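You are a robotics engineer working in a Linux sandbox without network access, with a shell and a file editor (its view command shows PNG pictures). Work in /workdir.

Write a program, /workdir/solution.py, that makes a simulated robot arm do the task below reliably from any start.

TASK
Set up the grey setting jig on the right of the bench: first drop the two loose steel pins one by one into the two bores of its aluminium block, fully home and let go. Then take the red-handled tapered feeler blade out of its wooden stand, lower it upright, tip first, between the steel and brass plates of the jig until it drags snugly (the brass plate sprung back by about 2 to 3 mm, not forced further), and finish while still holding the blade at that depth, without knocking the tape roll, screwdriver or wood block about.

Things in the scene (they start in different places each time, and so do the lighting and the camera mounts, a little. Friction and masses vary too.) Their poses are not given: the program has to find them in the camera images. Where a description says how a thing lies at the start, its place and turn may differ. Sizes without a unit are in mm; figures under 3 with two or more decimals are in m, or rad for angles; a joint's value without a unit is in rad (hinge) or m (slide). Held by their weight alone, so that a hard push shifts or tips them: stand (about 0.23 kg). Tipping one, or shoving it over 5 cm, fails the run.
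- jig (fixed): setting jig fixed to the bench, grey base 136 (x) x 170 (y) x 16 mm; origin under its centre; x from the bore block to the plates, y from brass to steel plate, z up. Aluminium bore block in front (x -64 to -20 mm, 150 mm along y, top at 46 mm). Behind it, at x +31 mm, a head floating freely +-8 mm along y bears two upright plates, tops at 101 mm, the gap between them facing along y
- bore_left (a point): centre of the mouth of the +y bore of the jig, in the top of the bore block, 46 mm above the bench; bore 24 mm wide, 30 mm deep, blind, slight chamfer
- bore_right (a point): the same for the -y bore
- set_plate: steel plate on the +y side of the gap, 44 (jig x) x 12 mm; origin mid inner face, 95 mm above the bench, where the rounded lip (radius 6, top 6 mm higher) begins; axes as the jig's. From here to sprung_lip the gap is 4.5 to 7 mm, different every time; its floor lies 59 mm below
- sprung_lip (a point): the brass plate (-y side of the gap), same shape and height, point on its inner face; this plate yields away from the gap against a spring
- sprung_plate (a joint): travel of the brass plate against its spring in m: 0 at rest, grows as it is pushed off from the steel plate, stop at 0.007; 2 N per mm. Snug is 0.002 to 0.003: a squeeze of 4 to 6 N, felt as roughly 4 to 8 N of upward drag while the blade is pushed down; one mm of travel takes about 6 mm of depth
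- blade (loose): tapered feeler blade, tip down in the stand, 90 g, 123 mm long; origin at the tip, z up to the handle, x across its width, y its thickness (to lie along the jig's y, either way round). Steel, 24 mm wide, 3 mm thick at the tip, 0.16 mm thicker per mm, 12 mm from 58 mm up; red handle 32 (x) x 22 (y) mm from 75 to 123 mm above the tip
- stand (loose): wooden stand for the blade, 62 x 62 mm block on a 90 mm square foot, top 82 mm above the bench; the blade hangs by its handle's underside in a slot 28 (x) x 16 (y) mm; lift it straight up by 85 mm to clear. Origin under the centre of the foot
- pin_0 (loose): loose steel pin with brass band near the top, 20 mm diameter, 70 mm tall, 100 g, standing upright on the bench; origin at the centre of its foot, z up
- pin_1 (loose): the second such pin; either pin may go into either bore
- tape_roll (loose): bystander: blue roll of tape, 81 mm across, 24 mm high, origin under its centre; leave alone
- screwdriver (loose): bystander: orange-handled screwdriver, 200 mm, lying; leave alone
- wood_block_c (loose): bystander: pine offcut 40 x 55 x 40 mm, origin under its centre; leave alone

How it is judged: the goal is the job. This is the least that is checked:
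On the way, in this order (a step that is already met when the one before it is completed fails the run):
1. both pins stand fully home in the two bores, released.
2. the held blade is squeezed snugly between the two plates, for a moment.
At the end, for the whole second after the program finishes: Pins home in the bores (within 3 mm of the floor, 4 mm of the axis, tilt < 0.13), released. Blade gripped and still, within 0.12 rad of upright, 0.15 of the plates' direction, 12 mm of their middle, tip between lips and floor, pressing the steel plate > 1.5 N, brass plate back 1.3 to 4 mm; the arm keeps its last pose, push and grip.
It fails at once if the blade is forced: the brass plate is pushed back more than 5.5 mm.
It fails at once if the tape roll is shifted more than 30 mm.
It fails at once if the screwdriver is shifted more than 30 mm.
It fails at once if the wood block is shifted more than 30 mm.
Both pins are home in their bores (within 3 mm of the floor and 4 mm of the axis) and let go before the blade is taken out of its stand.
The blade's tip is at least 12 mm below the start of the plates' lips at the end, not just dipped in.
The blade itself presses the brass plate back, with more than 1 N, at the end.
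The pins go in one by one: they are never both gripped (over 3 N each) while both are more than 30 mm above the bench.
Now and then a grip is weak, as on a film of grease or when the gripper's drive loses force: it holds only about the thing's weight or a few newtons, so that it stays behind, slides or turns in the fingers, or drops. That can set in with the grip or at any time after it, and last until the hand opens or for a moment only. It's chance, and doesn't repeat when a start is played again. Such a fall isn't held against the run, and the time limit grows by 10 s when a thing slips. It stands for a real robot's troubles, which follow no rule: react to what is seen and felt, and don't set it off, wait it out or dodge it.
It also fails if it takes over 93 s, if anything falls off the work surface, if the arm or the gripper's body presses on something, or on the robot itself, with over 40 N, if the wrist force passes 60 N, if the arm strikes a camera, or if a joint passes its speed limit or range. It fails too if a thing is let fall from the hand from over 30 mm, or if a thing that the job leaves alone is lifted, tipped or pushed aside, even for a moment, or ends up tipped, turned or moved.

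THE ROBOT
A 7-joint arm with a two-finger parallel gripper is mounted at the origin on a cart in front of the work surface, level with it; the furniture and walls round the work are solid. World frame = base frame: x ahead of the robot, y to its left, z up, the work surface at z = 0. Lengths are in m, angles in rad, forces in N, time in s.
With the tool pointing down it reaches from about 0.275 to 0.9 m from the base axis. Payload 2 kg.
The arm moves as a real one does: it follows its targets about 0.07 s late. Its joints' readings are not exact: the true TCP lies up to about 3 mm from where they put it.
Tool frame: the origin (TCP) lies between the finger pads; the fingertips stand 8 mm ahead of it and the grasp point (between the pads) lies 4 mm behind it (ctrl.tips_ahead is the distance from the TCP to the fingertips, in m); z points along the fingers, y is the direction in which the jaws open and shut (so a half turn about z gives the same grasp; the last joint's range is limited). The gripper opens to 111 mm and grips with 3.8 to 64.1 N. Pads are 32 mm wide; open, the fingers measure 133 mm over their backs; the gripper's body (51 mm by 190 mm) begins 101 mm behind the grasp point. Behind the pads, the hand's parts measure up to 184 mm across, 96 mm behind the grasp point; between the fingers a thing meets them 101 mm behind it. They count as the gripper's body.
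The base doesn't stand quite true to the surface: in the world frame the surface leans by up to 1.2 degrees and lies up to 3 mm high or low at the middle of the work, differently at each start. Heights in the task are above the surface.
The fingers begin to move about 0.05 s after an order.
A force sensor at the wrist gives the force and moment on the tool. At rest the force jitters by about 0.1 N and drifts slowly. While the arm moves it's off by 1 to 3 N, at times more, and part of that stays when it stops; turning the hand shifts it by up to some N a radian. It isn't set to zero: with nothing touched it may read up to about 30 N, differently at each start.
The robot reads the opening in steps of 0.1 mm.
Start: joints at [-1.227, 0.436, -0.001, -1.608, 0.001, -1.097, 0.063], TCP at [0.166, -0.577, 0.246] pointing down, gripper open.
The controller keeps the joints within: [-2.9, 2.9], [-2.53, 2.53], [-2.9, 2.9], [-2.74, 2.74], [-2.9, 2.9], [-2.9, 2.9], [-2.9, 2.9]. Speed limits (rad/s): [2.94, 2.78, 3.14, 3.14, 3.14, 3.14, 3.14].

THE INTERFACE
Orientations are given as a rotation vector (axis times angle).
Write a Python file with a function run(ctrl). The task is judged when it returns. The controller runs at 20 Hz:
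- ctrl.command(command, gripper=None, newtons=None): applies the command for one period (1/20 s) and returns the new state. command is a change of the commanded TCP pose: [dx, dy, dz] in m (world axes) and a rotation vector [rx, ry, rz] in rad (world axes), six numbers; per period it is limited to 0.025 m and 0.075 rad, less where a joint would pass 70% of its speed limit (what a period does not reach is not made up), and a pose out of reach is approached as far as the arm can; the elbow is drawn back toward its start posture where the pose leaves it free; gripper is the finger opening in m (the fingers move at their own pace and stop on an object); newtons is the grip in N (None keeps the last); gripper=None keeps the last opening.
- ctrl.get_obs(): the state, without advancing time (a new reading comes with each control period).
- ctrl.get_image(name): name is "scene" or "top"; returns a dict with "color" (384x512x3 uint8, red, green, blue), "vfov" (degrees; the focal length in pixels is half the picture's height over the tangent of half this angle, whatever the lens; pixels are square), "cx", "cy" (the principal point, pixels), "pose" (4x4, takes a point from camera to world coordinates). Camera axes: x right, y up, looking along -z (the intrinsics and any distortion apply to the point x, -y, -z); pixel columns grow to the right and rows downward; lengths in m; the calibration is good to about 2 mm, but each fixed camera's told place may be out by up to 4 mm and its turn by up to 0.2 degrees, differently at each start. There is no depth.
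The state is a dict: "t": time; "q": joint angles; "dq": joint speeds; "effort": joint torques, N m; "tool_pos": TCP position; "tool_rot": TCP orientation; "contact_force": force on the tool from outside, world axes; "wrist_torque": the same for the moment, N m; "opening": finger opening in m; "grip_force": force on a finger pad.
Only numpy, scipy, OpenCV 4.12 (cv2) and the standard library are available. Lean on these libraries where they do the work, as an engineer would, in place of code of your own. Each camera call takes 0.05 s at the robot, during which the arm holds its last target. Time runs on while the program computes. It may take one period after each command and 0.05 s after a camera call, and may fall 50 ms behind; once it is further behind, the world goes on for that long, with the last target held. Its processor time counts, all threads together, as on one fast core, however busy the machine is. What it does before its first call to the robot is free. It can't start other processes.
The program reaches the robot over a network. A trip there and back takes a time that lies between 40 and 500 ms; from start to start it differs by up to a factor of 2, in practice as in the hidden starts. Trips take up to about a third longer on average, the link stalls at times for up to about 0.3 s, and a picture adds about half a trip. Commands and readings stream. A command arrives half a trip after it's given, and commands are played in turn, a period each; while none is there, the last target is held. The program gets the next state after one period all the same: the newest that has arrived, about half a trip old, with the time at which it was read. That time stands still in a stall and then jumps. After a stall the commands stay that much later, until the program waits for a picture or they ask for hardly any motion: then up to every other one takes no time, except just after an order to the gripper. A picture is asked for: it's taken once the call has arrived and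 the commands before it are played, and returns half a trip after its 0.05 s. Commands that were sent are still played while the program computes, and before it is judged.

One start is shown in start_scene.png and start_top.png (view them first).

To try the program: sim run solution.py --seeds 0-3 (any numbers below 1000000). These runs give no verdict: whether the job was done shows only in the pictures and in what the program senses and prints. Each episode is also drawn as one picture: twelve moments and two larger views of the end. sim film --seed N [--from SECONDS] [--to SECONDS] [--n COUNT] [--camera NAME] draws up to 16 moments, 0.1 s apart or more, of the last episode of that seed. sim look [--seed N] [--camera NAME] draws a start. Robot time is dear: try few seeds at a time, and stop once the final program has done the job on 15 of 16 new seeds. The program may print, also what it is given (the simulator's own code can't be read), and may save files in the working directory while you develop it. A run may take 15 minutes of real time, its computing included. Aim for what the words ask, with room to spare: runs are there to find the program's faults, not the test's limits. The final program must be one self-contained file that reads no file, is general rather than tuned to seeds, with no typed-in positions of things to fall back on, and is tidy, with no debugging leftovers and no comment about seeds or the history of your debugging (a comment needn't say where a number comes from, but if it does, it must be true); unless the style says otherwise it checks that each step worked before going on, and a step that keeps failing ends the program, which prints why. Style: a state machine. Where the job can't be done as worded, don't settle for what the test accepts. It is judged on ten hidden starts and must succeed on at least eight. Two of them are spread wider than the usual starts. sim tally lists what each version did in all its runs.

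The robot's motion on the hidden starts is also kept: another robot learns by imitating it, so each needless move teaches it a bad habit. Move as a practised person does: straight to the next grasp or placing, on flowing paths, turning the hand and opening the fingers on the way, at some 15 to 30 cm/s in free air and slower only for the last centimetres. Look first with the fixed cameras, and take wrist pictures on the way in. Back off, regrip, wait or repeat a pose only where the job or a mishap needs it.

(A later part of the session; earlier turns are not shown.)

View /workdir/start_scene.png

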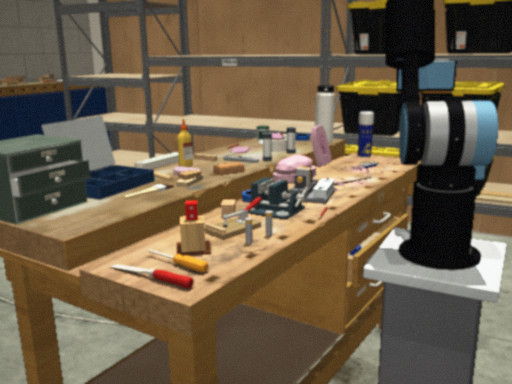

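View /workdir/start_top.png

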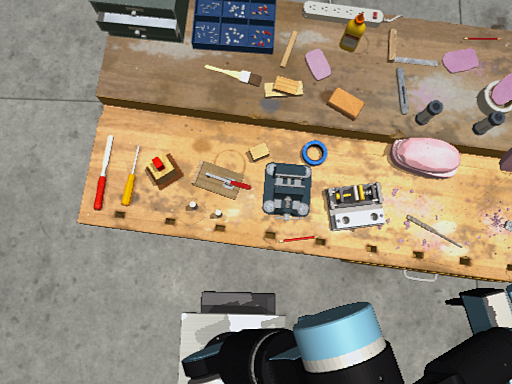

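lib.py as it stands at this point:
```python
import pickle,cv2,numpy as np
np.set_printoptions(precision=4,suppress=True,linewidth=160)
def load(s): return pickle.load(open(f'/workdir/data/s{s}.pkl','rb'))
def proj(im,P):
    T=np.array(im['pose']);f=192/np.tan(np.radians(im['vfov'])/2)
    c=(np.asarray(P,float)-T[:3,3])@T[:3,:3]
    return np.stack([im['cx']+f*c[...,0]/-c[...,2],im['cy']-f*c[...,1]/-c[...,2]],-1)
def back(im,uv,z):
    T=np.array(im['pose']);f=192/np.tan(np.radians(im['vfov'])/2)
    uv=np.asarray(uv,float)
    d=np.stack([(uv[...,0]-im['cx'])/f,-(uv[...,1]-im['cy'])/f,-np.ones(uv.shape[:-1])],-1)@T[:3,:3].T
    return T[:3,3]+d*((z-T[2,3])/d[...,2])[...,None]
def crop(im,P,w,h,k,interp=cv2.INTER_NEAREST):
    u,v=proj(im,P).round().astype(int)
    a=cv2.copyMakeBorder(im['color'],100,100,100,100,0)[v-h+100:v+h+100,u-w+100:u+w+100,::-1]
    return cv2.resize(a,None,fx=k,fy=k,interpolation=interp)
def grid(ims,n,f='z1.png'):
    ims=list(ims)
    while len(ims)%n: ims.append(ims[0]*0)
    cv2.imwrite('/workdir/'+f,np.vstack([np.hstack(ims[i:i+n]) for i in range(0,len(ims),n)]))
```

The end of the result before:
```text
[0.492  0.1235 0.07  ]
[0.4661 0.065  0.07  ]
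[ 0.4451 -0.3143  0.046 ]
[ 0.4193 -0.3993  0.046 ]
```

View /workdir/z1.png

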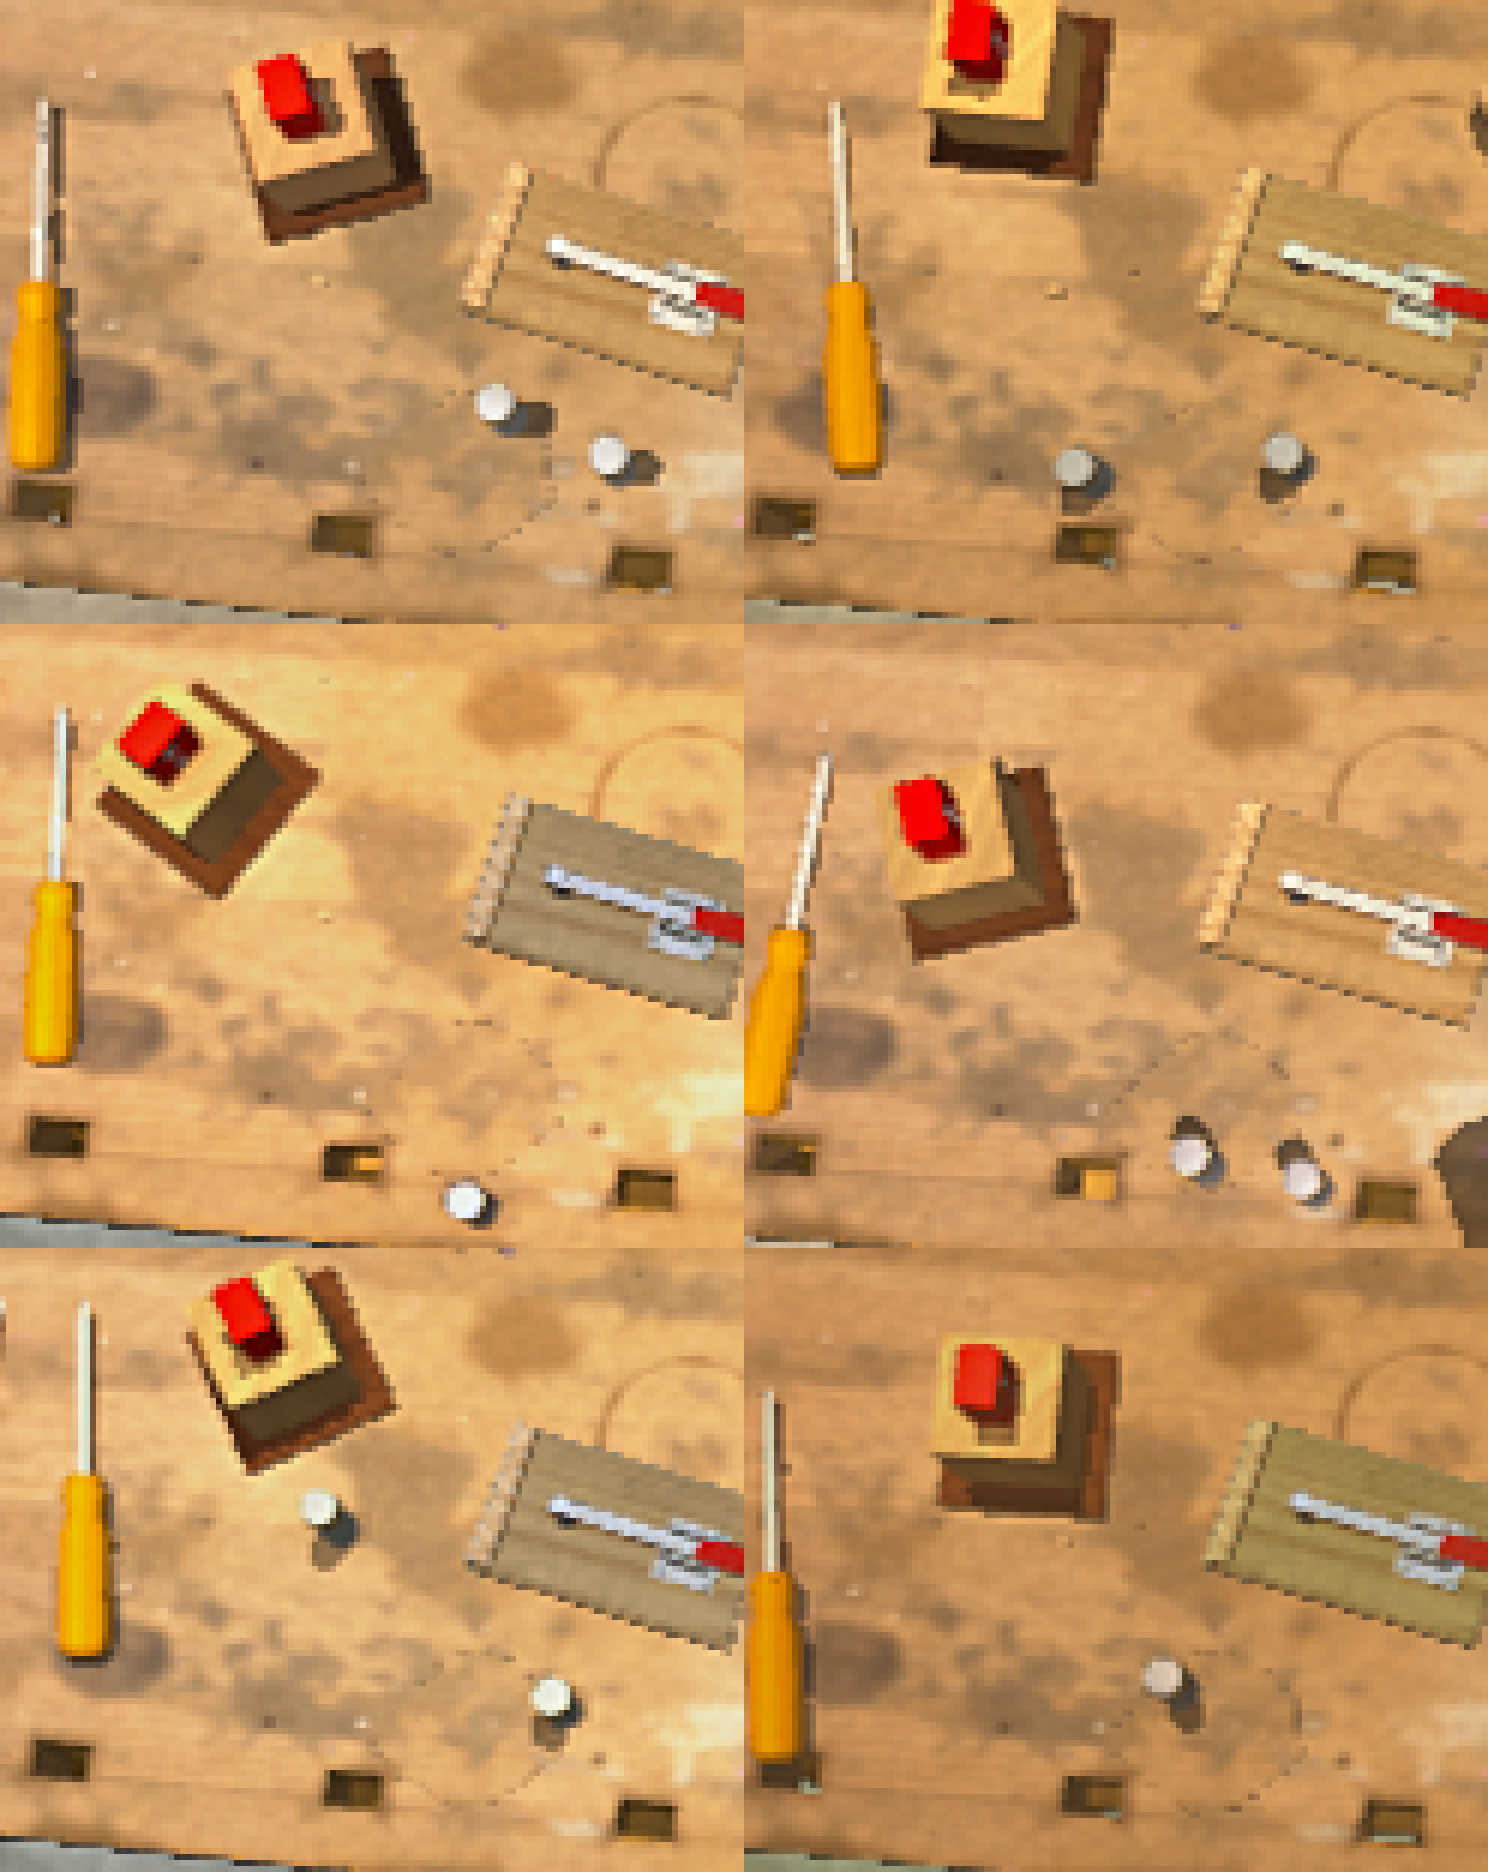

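```bash
cd /workdir; cat > ex1.py <<'E'
import numpy as np, pickle
from scipy.spatial.transform import Rotation as R
def run(ctrl):
    o=ctrl.get_obs(); p=np.array(o['tool_pos']); log=[]; ims={}
    st={'p':p,'yaw':0}
    def step(d,dy=0,g=None,n=None):
        st['p']=st['p']+d; st['yaw']+=dy
        o=ctrl.command([*d,0,0,dy],gripper=g,newtons=n); log.append((st['p'].copy(),o)); return o
    def move(q,T,dy=0,g=None):
        a=st['p'].copy(); N=int(T*20); s0=0
        for i in range(1,N+1):
            u=i/N; s=10*u**3-15*u**4+6*u**5
            step((np.array(q)-a)*(s-s0),dy*(s-s0),g if i==1 else None); s0=s
    def wait(n,g=None,N=None):
        for i in range(n): o=step(np.zeros(3),0,g if i==0 else None,N if i==0 else None)
        return o
    def snap(k):
        o=wait(5); ims[k]=(ctrl.get_image('top'),ctrl.get_image('scene'),o,len(log))
    snap('start')
    move([.4661,.065,.13],3.5,g=.05); snap('above')
    move([.4661,.065,.052],1); snap('down')
    wait(20,0.0,30); snap('grip')
    move([.4661,.065,.17],1.); snap('up')
    move([.4451,-.3143,.17],2.2); snap('over')
    move([.4451,-.3143,.115],.8); snap('hover')
    move([.4193,-.3993,.115],.8); snap('hover2')
    move([.4322,-.357,.115],.6); o=wait(5); f0=o['contact_force']
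    for i in range(80):
        o=step(np.array([0,0,-.0005]))
        if o['contact_force'][2]-f0[2]>6: break
    snap('touch')
    move([.4322,-.357,.115],.6)
    move([.4193,-.3993,.115],.6);o=wait(5); f0=o['contact_force']
    for i in range(120):
        o=step(np.array([0,0,-.0005]))
        if o['contact_force'][2]-f0[2]>6: break
    snap('in')
    pickle.dump((log,ims),open('/workdir/ex1.pkl','wb'))
E
sim run ex1.py --seeds 0; python3 -c "
from lib import *
log,ims=pickle.load(open('ex1.pkl','rb'))
print({k:v[3] for k,v in ims.items()})
f0=log[0][1]['contact_force'];m0=log[0][1]['wrist_torque']
for i,(p,o) in enumerate(log):
  if i%4==0 or 105<i<125 or abs(o['contact_force'][2]-f0[2])>3: print(i,'%.3f'%o['t'],(p*1e3).round(1),((o['tool_pos']-p)*1e3).round(1),(o['contact_force']-f0).round(1),(o['wrist_torque']-m0).round(3),round(o['opening']*1e3,1),round(o['grip_force'],1))
ks=['above','down','grip','over','hover','hover2']
grid([crop(ims[k][0],ims[k][2]['tool_pos'],60,50,5,cv2.INTER_CUBIC) for k in ks],3)
grid([crop(ims[k][1],ims[k][2]['tool_pos'],50,60,6,cv2.INTER_CUBIC) for k in ks],3,'z2.png')
"
```

View /workdir/z1.png

View /workdir/z2.png

```text
seed 0: ran (24.12 s)
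  peaks (forces smoothed over 0.04 s; joint_speed as a share of its limit): {'wrist_N': 26.37, 'joint_speed': 0.32}
seed 0 drawn, picture: /workdir/pics/film_21_0.png
1 run
{'start': 5, 'above': 80, 'down': 105, 'grip': 130, 'up': 155, 'over': 204, 'hover': 225, 'hover2': 246, 'touch': 315, 'in': 396}
0 0.017 [ 165.8 -576.6  246.1] [-0. -0. -0.] [0. 0. 0.] [0. 0. 0.] 111.1 0.0
4 0.217 [ 165.8 -576.6  246.1] [-0. -0.  0.] [-0.1  0.  -0. ] [-0.003 -0.017  0.004] 111.1 0.0
8 0.717 [ 166.3 -575.5  245.9] [-0.5 -1.1  0.2] [-0.1  0.   0. ] [ 0.003 -0.012 -0.01 ] 95.4 0.0
12 0.908 [ 169.5 -568.6  244.6] [-2.8 -6.4  0.9] [-0.2 -0.6 -0.4] [-0.023 -0.001 -0.004] 52.7 0.0
16 1.108 [ 177.3 -552.   241.6] [ -6.2 -12.8   2.3] [-0.2 -0.1 -0.1] [-0.028  0.011 -0.   ] 50.0 0.0
20 1.317 [ 190.5 -523.8  236.5] [ -9.3 -19.4   3.8] [-1.5 -0.5 -0.4] [-0.027  0.004  0.008] 50.0 0.0
24 1.508 [ 209.2 -483.7  229.3] [-13.6 -28.6   5.6] [ 0.5  0.2 -0.4] [-0.031  0.011  0.008] 50.0 0.0
28 1.708 [ 233.1 -432.7  220. ] [-17.2 -35.9   7. ] [ 0.5  0.2 -0.2] [-0.038 -0.    -0.   ] 50.0 0.0
32 1.917 [ 261.1 -372.9  209.2] [-19.4 -39.3   7.9] [ 0.8 -0.4  0.7] [-0.02   0.012  0.002] 50.0 0.0
36 2.108 [ 291.9 -307.1  197.3] [-22.3 -45.5   9.2] [-0.2  0.1  0.5] [-0.01  -0.008  0.006] 50.0 0.0
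40 2.308 [ 324.  -238.6  184.9] [-22.9 -47.    9.7] [-0.5  1.4  1.6] [ 0.007 -0.003  0.007] 50.0 0.0
44 2.508 [ 355.6 -171.   172.7] [-22.3 -45.9   9.7] [-1.3 -1.  -1.4] [ 0.009 -0.011  0.001] 50.0 0.0
48 2.708 [ 385.2 -107.8  161.3] [-20.4 -42.4  10. ] [-0.3  1.3 -1.2] [ 0.021 -0.008 -0.002] 50.0 0.0
52 2.917 [411.3 -52.1 151.2] [-17.7 -34.2   8. ] [ 1.4  0.2 -0.5] [0.035 0.007 0.005] 50.0 0.0
56 3.108 [432.7  -6.3 142.9] [-15.6 -29.4   6.9] [ 1.2  1.6 -0.1] [ 0.027 -0.003 -0.002] 50.0 0.0
60 3.317 [448.7  27.8 136.7] [-11.2 -19.8   5. ] [ 1.1 -1.6 -0.3] [ 0.031 -0.008  0.006] 50.0 0.0
64 3.508 [459.1  50.1 132.7] [ -8.  -12.    3.6] [ 0.5  0.8 -0.9] [ 0.049 -0.003  0.01 ] 50.0 0.0
68 3.708 [464.4  61.5 130.6] [-3.3 -6.   2. ] [-0.1 -0.3 -0.1] [ 0.042 -0.013  0.007] 50.0 0.0
72 3.917 [466.   64.9 130. ] [-0.8 -1.9  0.8] [ 0.1  0.2 -0.6] [0.021 0.002 0.006] 50.0 0.0
76 4.117 [466.1  65.  130. ] [-0.1 -0.6  0.6] [-0.1 -0.  -0. ] [0.007 0.002 0.002] 50.0 0.0
80 4.617 [466.1  65.  129.9] [-0.1 -0.2  0.5] [-0.3 -0.1 -0.1] [ 0.007 -0.006 -0.003] 50.0 0.0
84 4.808 [466.1  65.  121.9] [-0.2 -0.2  7.7] [-0.5 -0.4  0.2] [ 0.003  0.031 -0.002] 50.0 0.0
88 5.008 [466.1  65.   98.3] [ 1.4  0.1 18.2] [ 0.8 -0.5  0.7] [ 0.005 -0.008  0.015] 50.0 0.0
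92 5.208 [466.1  65.   70.3] [-0.2  0.  17.4] [ 0.3 -1.1 -0.6] [ 0.001 -0.     0.013] 50.0 0.0
96 5.408 [466.1  65.   54.1] [-1.1 -0.1  7.2] [-0.7  0.9 -1.5] [ 0.01  -0.006 -0.004] 50.0 0.0
100 5.608 [466.1  65.   52. ] [-0.8 -0.2 -0.2] [ 0.   0.3 -0.1] [ 0.01  -0.014  0.007] 50.0 0.0
104 5.808 [466.1  65.   52. ] [-0.7 -0.3  0.3] [0.1 0.2 0. ] [ 0.014 -0.004  0.005] 50.0 0.0
106 6.200 [466.1  65.   52. ] [ 0.3 -0.   1. ] [-0.1  0.1  0.1] [ 0.007 -0.013  0.001] 50.0 0.0
107 6.250 [466.1  65.   52. ] [0.3 0.1 0.9] [-0.3  0.1  0. ] [0.009 0.006 0.004] 46.7 0.0
108 6.300 [466.1  65.   52. ] [0.4 0.1 0.9] [-0.2  0.  -0. ] [ 0.015 -0.     0.001] 36.2 0.0
109 6.358 [466.1  65.   52. ] [ 0.3 -0.   0.8] [-0.1  0.  -0.1] [ 0.013 -0.005 -0.001] 20.9 0.0
110 6.400 [466.1  65.   52. ] [ 0.4 -0.1  0.7] [-0.4  0.4  3.4] [0.139 0.041 0.022] 19.4 30.0
111 6.458 [466.1  65.   52. ] [ 0.4 -0.1  0.7] [-0.5  0.4  4.1] [0.131 0.089 0.006] 19.4 30.0
112 6.508 [466.1  65.   52. ] [ 0.4 -0.1  0.7] [-0.7  0.2  4.8] [0.074 0.088 0.007] 19.4 30.0
113 6.558 [466.1  65.   52. ] [ 0.4 -0.1  0.7] [-0.5 -0.   5.3] [0.045 0.067 0.007] 19.4 30.0
114 6.600 [466.1  65.   52. ] [ 0.4 -0.1  0.7] [-0.4  0.1  5.6] [ 0.047  0.068 -0.007] 19.4 30.0
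115 6.650 [466.1  65.   52. ] [ 0.4 -0.1  0.7] [-0.5  0.1  5.3] [ 0.041  0.071 -0.003] 19.4 30.0
116 6.708 [466.1  65.   52. ] [ 0.4 -0.1  0.7] [-0.6  0.2  5.3] [0.039 0.066 0.005] 19.4 30.0
117 6.758 [466.1  65.   52. ] [ 0.4 -0.1  0.7] [-0.4  0.2  5.5] [0.042 0.066 0.012] 19.4 30.0
118 6.808 [466.1  65.   52. ] [ 0.4 -0.1  0.7] [-0.3  0.1  5.4] [0.049 0.064 0.012] 19.4 30.0
119 6.850 [466.1  65.   52. ] [ 0.4 -0.1  0.7] [-0.3  0.2  5.5] [ 0.049  0.064 -0.001] 19.4 30.0
120 6.908 [466.1  65.   52. ] [ 0.4 -0.1  0.7] [-0.5  0.3  5.3] [0.051 0.061 0.003] 19.4 30.0
121 6.958 [466.1  65.   52. ] [ 0.3 -0.1  0.6] [-0.2 -0.   1.3] [-0.005 -0.014 -0.003] 19.6 14.8
122 7.008 [466.1  65.   52. ] [ 0.2 -0.   0.5] [ 0.4 -0.   1.3] [ 0.021 -0.126  0.005] 19.6 10.4
123 7.050 [466.1  65.   52. ] [ 0.1 -0.   0.4] [ 0.4 -0.1  1. ] [ 0.014 -0.134 -0.002] 19.6 10.0
124 7.100 [466.1  65.   52. ] [ 0.1 -0.   0.4] [0.3 0.3 1. ] [ 0.015 -0.107 -0.001] 19.6 9.9
128 7.300 [466.1  65.   52. ] [-0.  -0.1  0.4] [0.3 0.2 0.4] [ 0.028 -0.098  0.002] 19.6 9.9
132 7.808 [466.1  65.   55.1] [-0.2 -0.  -2.8] [ 0.3  0.2 -1.5] [ 0.014 -0.035  0.004] 19.4 30.0
136 8.008 [466.1  65.   79.7] [ -2.2  -0.7 -19.9] [-0.6 -0.5 -2.9] [ 0.01  -0.009 -0.002] 19.4 30.0
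137 8.050 [466.1  65.   89.5] [ -2.1  -0.7 -24.4] [-0.5  0.6 -3.3] [ 0.018 -0.016  0.001] 19.4 30.0
140 8.200 [466.1  65.  122. ] [ -1.1  -0.4 -28.9] [-1.2  0.7 -1.5] [ 0.012 -0.015 -0.004] 19.4 30.0
144 8.400 [466.1  65.  157.8] [  0.    0.4 -19.8] [-0.3 -0.4  0.9] [0.003 0.027 0.002] 19.4 30.0
148 8.600 [466.1  65.  169.9] [ 0.6  0.6 -3.3] [ 0.1 -0.4 -0.9] [0.005 0.009 0.006] 19.4 30.0
152 8.808 [466.1  65.  170. ] [0. 0. 1.] [ 0.1  0.1 -1.4] [ 0.008 -0.009  0.001] 19.4 30.0
156 9.292 [466.1  64.7 170. ] [-0.2  0.1 -0. ] [ 0.  -0.  -1.4] [ 0.012 -0.007 -0.001] 19.4 30.0
160 9.450 [465.7  57.2 170. ] [0.2 7.1 0.1] [-0.1  0.2 -1.2] [0.015 0.004 0.002] 19.4 30.0
164 9.700 [464.4  34.3 170. ] [ 1.4 21.9  0.4] [ 0.1  1.2 -1.4] [ 0.108 -0.002  0.007] 19.4 30.0
168 9.892 [462.2  -6.3 170. ] [ 2.  37.4  0.5] [-1.2  0.8 -1.8] [0.066 0.002 0.011] 19.4 30.0
172 10.100 [459.1 -61.4 170. ] [ 2.6 48.   0.8] [ 1.1  0.7 -1.5] [ 0.065 -0.027  0.005] 19.4 30.0
176 10.292 [ 455.6 -124.6  170. ] [ 2.7 56.8  1.4] [-0.2 -0.4 -0.8] [ 0.044 -0.006  0.001] 19.4 30.0
180 10.500 [ 452.1 -187.9  170. ] [ 2.4 53.1  1.5] [ 0.4 -0.7  0.1] [ 0.012  0.007 -0.007] 19.4 30.0
184 10.700 [ 449. -243.  170.] [ 1.6 45.   1.4] [ 1.5 -1.3  0.4] [-0.03  -0.001 -0.003] 19.4 30.0
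188 10.892 [ 446.8 -283.6  170. ] [-0.  32.8  1.3] [ 0.8 -1.4 -1.4] [-0.053  0.004 -0.004] 19.4 30.0
192 11.092 [ 445.5 -306.5  170. ] [-1.3 16.7  1. ] [ 0.2 -1.8 -1.6] [-0.052 -0.007  0.008] 19.4 30.0
196 11.300 [ 445.1 -314.   170. ] [-0.8  4.3  0.6] [-0.5 -1.  -1. ] [-0.047 -0.005  0.008] 19.4 30.0
200 11.492 [ 445.1 -314.3  170. ] [-0.1  0.4  0.5] [-0.2  0.1 -1.5] [-0.012 -0.01   0.003] 19.4 30.0
204 12.042 [ 445.1 -314.3  169.9] [0.2 0.1 0.5] [-0.   0.1 -1.3] [ 0.006 -0.008 -0.003] 19.4 30.0
208 12.242 [ 445.1 -314.3  160.1] [ 0.1 -0.2  9.3] [ 0.   0.5 -0.9] [ 0.022  0.    -0.002] 19.4 30.0
212 12.442 [ 445.1 -314.3  136.1] [ 0.4 -0.7 17.3] [-1.1  0.6 -0.1] [ 0.017 -0.011  0.011] 19.4 30.0
216 12.642 [ 445.1 -314.3  117.7] [-0.9  0.2  8.2] [-0.7  0.5 -1.6] [ 0.016 -0.017 -0.01 ] 19.4 30.0
220 12.833 [ 445.1 -314.3  115. ] [-0.9  0.3 -0.7] [-0.3  0.2 -1.6] [ 0.01  -0.021  0.005] 19.4 30.0
224 13.033 [ 445.1 -314.3  115. ] [0.2 0.1 0.2] [ 0.1 -0.1 -1.1] [-0.004 -0.019  0.001] 19.4 30.0
228 13.525 [ 442.4 -323.1  115. ] [2.5 8.2 0.6] [ 0.1  0.8 -1.3] [ 0.061 -0.048 -0.003] 19.4 30.0
232 13.717 [ 432.2 -356.8  115. ] [ 8.3 25.3  1.5] [-0.4  2.  -1.6] [ 0.12  -0.052  0.005] 19.4 30.0
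236 13.925 [ 422.  -390.5  115. ] [ 4.9 17.   0.8] [-0.8 -1.5 -1. ] [-0.043  0.008 -0.002] 19.4 30.0
240 14.117 [ 419.3 -399.3  115. ] [-1.4 -0.1  0.1] [-0.3 -1.1 -0.9] [-0.121  0.033 -0.005] 19.4 30.0
244 14.325 [ 419.3 -399.3  115. ] [-0.1 -0.2 -0.2] [ 0.1  0.4 -1.5] [ 0.018 -0.03  -0.001] 19.4 30.0
248 14.817 [ 420.6 -394.9  115. ] [-0.9 -3.9  0.4] [-0.2 -0.  -1.2] [-0.011 -0.012  0.004] 19.4 30.0
252 15.017 [ 427.7 -371.7  115. ] [ -6.8 -18.1  -0.1] [-1.2 -1.8 -2.4] [-0.091  0.021  0.005] 19.4 30.0
256 15.217 [ 432.1 -357.2  115. ] [-1.2 -5.1  0.8] [ 0.5  1.  -1.6] [ 0.099 -0.033  0.002] 19.4 30.0
260 15.425 [ 432.2 -357.   115. ] [1.8 1.9 1.2] [ 0.4  0.2 -1.2] [ 0.017 -0.031 -0.006] 19.4 30.0
264 15.625 [ 432.2 -357.   114. ] [-0.3 -0.6  2. ] [ 0.4  0.2 -1.2] [-0.002  0.004  0.001] 19.4 30.0
268 15.825 [ 432.2 -357.   112. ] [-0.6 -1.   2. ] [ 0.1  0.2 -1.4] [0.001 0.005 0.008] 19.4 30.0
272 16.025 [ 432.2 -357.   110. ] [-0.2 -0.2  1.6] [ 0.1 -0.1 -1.2] [ 0.014 -0.002 -0.002] 19.4 30.0
276 16.217 [ 432.2 -357.   108. ] [-0.1 -0.2  1.7] [-0.  -0.  -1.3] [ 0.006 -0.014  0.007] 19.4 30.0
280 16.400 [ 432.2 -357.   106. ] [-0.1 -0.1  1.9] [-0.6 -0.2 -1.1] [ 0.013 -0.001  0.009] 19.4 30.0
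284 16.617 [ 432.2 -357.   104. ] [-0.1 -0.1  2. ] [-0.1  0.  -1.2] [0.011 0.    0.013] 19.4 30.0
288 16.817 [ 432.2 -357.   102. ] [-0.  -0.1  2.2] [ 0.1  0.3 -1.1] [ 0.008 -0.017  0.005] 19.4 30.0
292 17.025 [ 432.2 -357.   100. ] [-0.1 -0.1  2. ] [-0.2 -0.  -1. ] [ 0.008 -0.011  0.001] 19.4 30.0
296 17.225 [ 432.2 -357.    98. ] [-0.1 -0.1  2. ] [ 0.  -0.1 -1.3] [ 0.004 -0.008  0.004] 19.4 30.0
300 17.425 [ 432.2 -357.    96. ] [-0.1 -0.1  2. ] [-0.3  0.  -1.5] [ 0.002 -0.012  0.006] 19.4 30.0
304 17.625 [ 432.2 -357.    94. ] [-0.1 -0.1  2. ] [-0.1  0.2 -1.6] [ 0.009 -0.007  0.003] 19.4 30.0
308 17.825 [ 432.2 -357.    92. ] [-0.1 -0.1  2. ] [ 0.1  0.  -1.2] [ 0.006 -0.01  -0.002] 19.4 30.0
309 17.867 [ 432.2 -357.    91.5] [-0.1 -0.2  2.3] [-0.6  1.5 14.2] [0.359 0.101 0.007] 19.4 30.0
310 17.917 [ 432.2 -357.    91.5] [-0.  -0.4  2.3] [-0.7  2.4 16.7] [ 0.567  0.132 -0.001] 19.4 30.0
311 17.975 [ 432.2 -357.    91.5] [ 0.  -0.5  2.3] [-1.6  3.  19. ] [0.696 0.327 0.006] 19.4 30.0
312 18.017 [ 432.2 -357.    91.5] [ 0.1 -0.5  2.3] [-1.9  3.4 23.2] [0.874 0.351 0.005] 19.4 30.0
313 18.075 [ 432.2 -357.    91.5] [ 0.1 -0.6  2.3] [-1.5  3.7 24.7] [0.927 0.387 0.006] 19.4 30.0
314 18.117 [ 432.2 -357.    91.5] [ 0.1 -0.6  2.3] [-1.7  3.7 25. ] [0.93  0.416 0.002] 19.4 30.0
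315 18.492 [ 432.2 -357.    91.6] [ 0.1 -0.6  2.1] [-1.9  3.8 26.2] [0.973 0.46  0.002] 19.4 30.0
316 18.542 [ 432.2 -357.    92.3] [ 0.1 -0.6  1.4] [-1.9  3.8 26.1] [ 0.967  0.459 -0.007] 19.4 30.0
317 18.592 [ 432.2 -357.    93.9] [ 0.1 -0.6 -0.2] [-2.1  3.8 26.1] [0.977 0.479 0.009] 19.4 30.0
318 18.642 [ 432.2 -357.    96.4] [ 0.1 -0.7 -2.6] [-2.2  3.6 23.7] [0.948 0.488 0.006] 19.4 30.0
320 18.742 [ 432.2 -357.   103.2] [-0.1 -0.1 -8.8] [ 0.4 -0.3 -1. ] [-0.039 -0.071  0.004] 19.4 30.0
324 18.942 [ 432.2 -357.   114.2] [-0.6  0.5 -6.9] [ 0.2  0.6 -1. ] [ 0.013 -0.018 -0.007] 19.4 30.0
328 19.150 [ 431.7 -358.5  115. ] [1.1 1.1 1.7] [-0.  -0.1 -1.1] [ 0.003 -0.007  0.002] 19.4 30.0
332 19.342 [ 425.7 -378.2  115. ] [ 5.1 16.   1.2] [-0.   0.8 -2.6] [ 0.116 -0.018  0.003] 19.4 30.0
336 19.542 [ 419.8 -397.8  115. ] [2.9 9.7 0.5] [-0.3 -0.8 -0.9] [-0.04  -0.011  0.002] 19.4 30.0
340 19.750 [ 419.3 -399.3  115. ] [-2.2 -2.3 -0.4] [-0.7 -0.5 -1. ] [-0.043  0.027 -0.008] 19.4 30.0
344 19.942 [ 419.3 -399.3  114.5] [ 0.2 -0.   0.3] [-0.1  0.1 -1.4] [ 0.017 -0.023  0.006] 19.4 30.0
348 20.150 [ 419.3 -399.3  112.5] [0.4 0.4 2.3] [ 0.  -0.1 -1. ] [ 0.01  -0.015  0.002] 19.4 30.0
352 20.342 [ 419.3 -399.3  110.5] [0.8 0.4 2.6] [ 0.1 -0.  -1.2] [ 0.006 -0.015  0.   ] 19.4 30.0
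356 20.550 [ 419.3 -399.3  108.5] [0.1 0.1 1.7] [-0.1 -0.  -1.4] [ 0.005 -0.015  0.005] 19.4 30.0
360 20.750 [ 419.3 -399.3  106.5] [-0.  -0.1  1.6] [-0.2  0.1 -1.4] [ 0.018 -0.013  0.005] 19.4 30.0
364 20.950 [ 419.3 -399.3  104.5] [-0.1 -0.1  1.6] [-0.3  0.1 -1.1] [ 0.001 -0.012 -0.001] 19.4 30.0
368 21.150 [ 419.3 -399.3  102.5] [-0.1 -0.1  1.6] [ 0.1  0.3 -1.1] [ 0.004 -0.017  0.012] 19.4 30.0
372 21.342 [ 419.3 -399.3  100.5] [-0.1 -0.1  1.7] [-0.   0.1 -1.1] [ 0.014 -0.015  0.001] 19.4 30.0
376 21.550 [ 419.3 -399.3   98.5] [-0.  -0.1  1.7] [-0.6  0.6 -1.2] [ 0.018 -0.015  0.006] 19.4 30.0
380 21.750 [ 419.3 -399.3   96.5] [-0.1 -0.1  1.7] [-0.1  0.7 -1.3] [ 0.018 -0.019  0.004] 19.4 30.0
384 21.942 [ 419.3 -399.3   94.5] [-0.1 -0.1  1.8] [ 0.1  0.5 -0.9] [ 0.011 -0.01   0.011] 19.4 30.0
388 22.142 [ 419.3 -399.3   92.5] [-0.1 -0.1  1.8] [ 0.2  0.3 -1.2] [ 0.009 -0.02   0.006] 19.4 30.0
390 22.250 [ 419.3 -399.3   91.5] [ 0.  -0.3  1.8] [-0.4 -0.2  5.3] [-0.013  0.028  0.004] 19.4 30.0
391 22.292 [ 419.3 -399.3   91.5] [ 0.1 -0.5  1.6] [-0.2  0.1  9.2] [0.089 0.056 0.008] 19.4 30.0
392 22.342 [ 419.3 -399.3   91.5] [ 0.2 -0.7  1.5] [-0.2  0.4 12. ] [0.163 0.141 0.006] 19.4 30.0
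393 22.392 [ 419.3 -399.3   91.5] [ 0.2 -0.9  1.5] [-0.4  0.4 12.8] [0.213 0.143 0.001] 19.4 30.0
394 22.450 [ 419.3 -399.3   91.5] [ 0.2 -0.9  1.5] [-0.2  0.6 12.7] [0.242 0.118 0.006] 19.4 30.0
395 22.500 [ 419.3 -399.3   91.5] [ 0.2 -0.9  1.5] [-0.2  0.6 12.7] [ 0.258  0.112 -0.   ] 19.4 30.0
```

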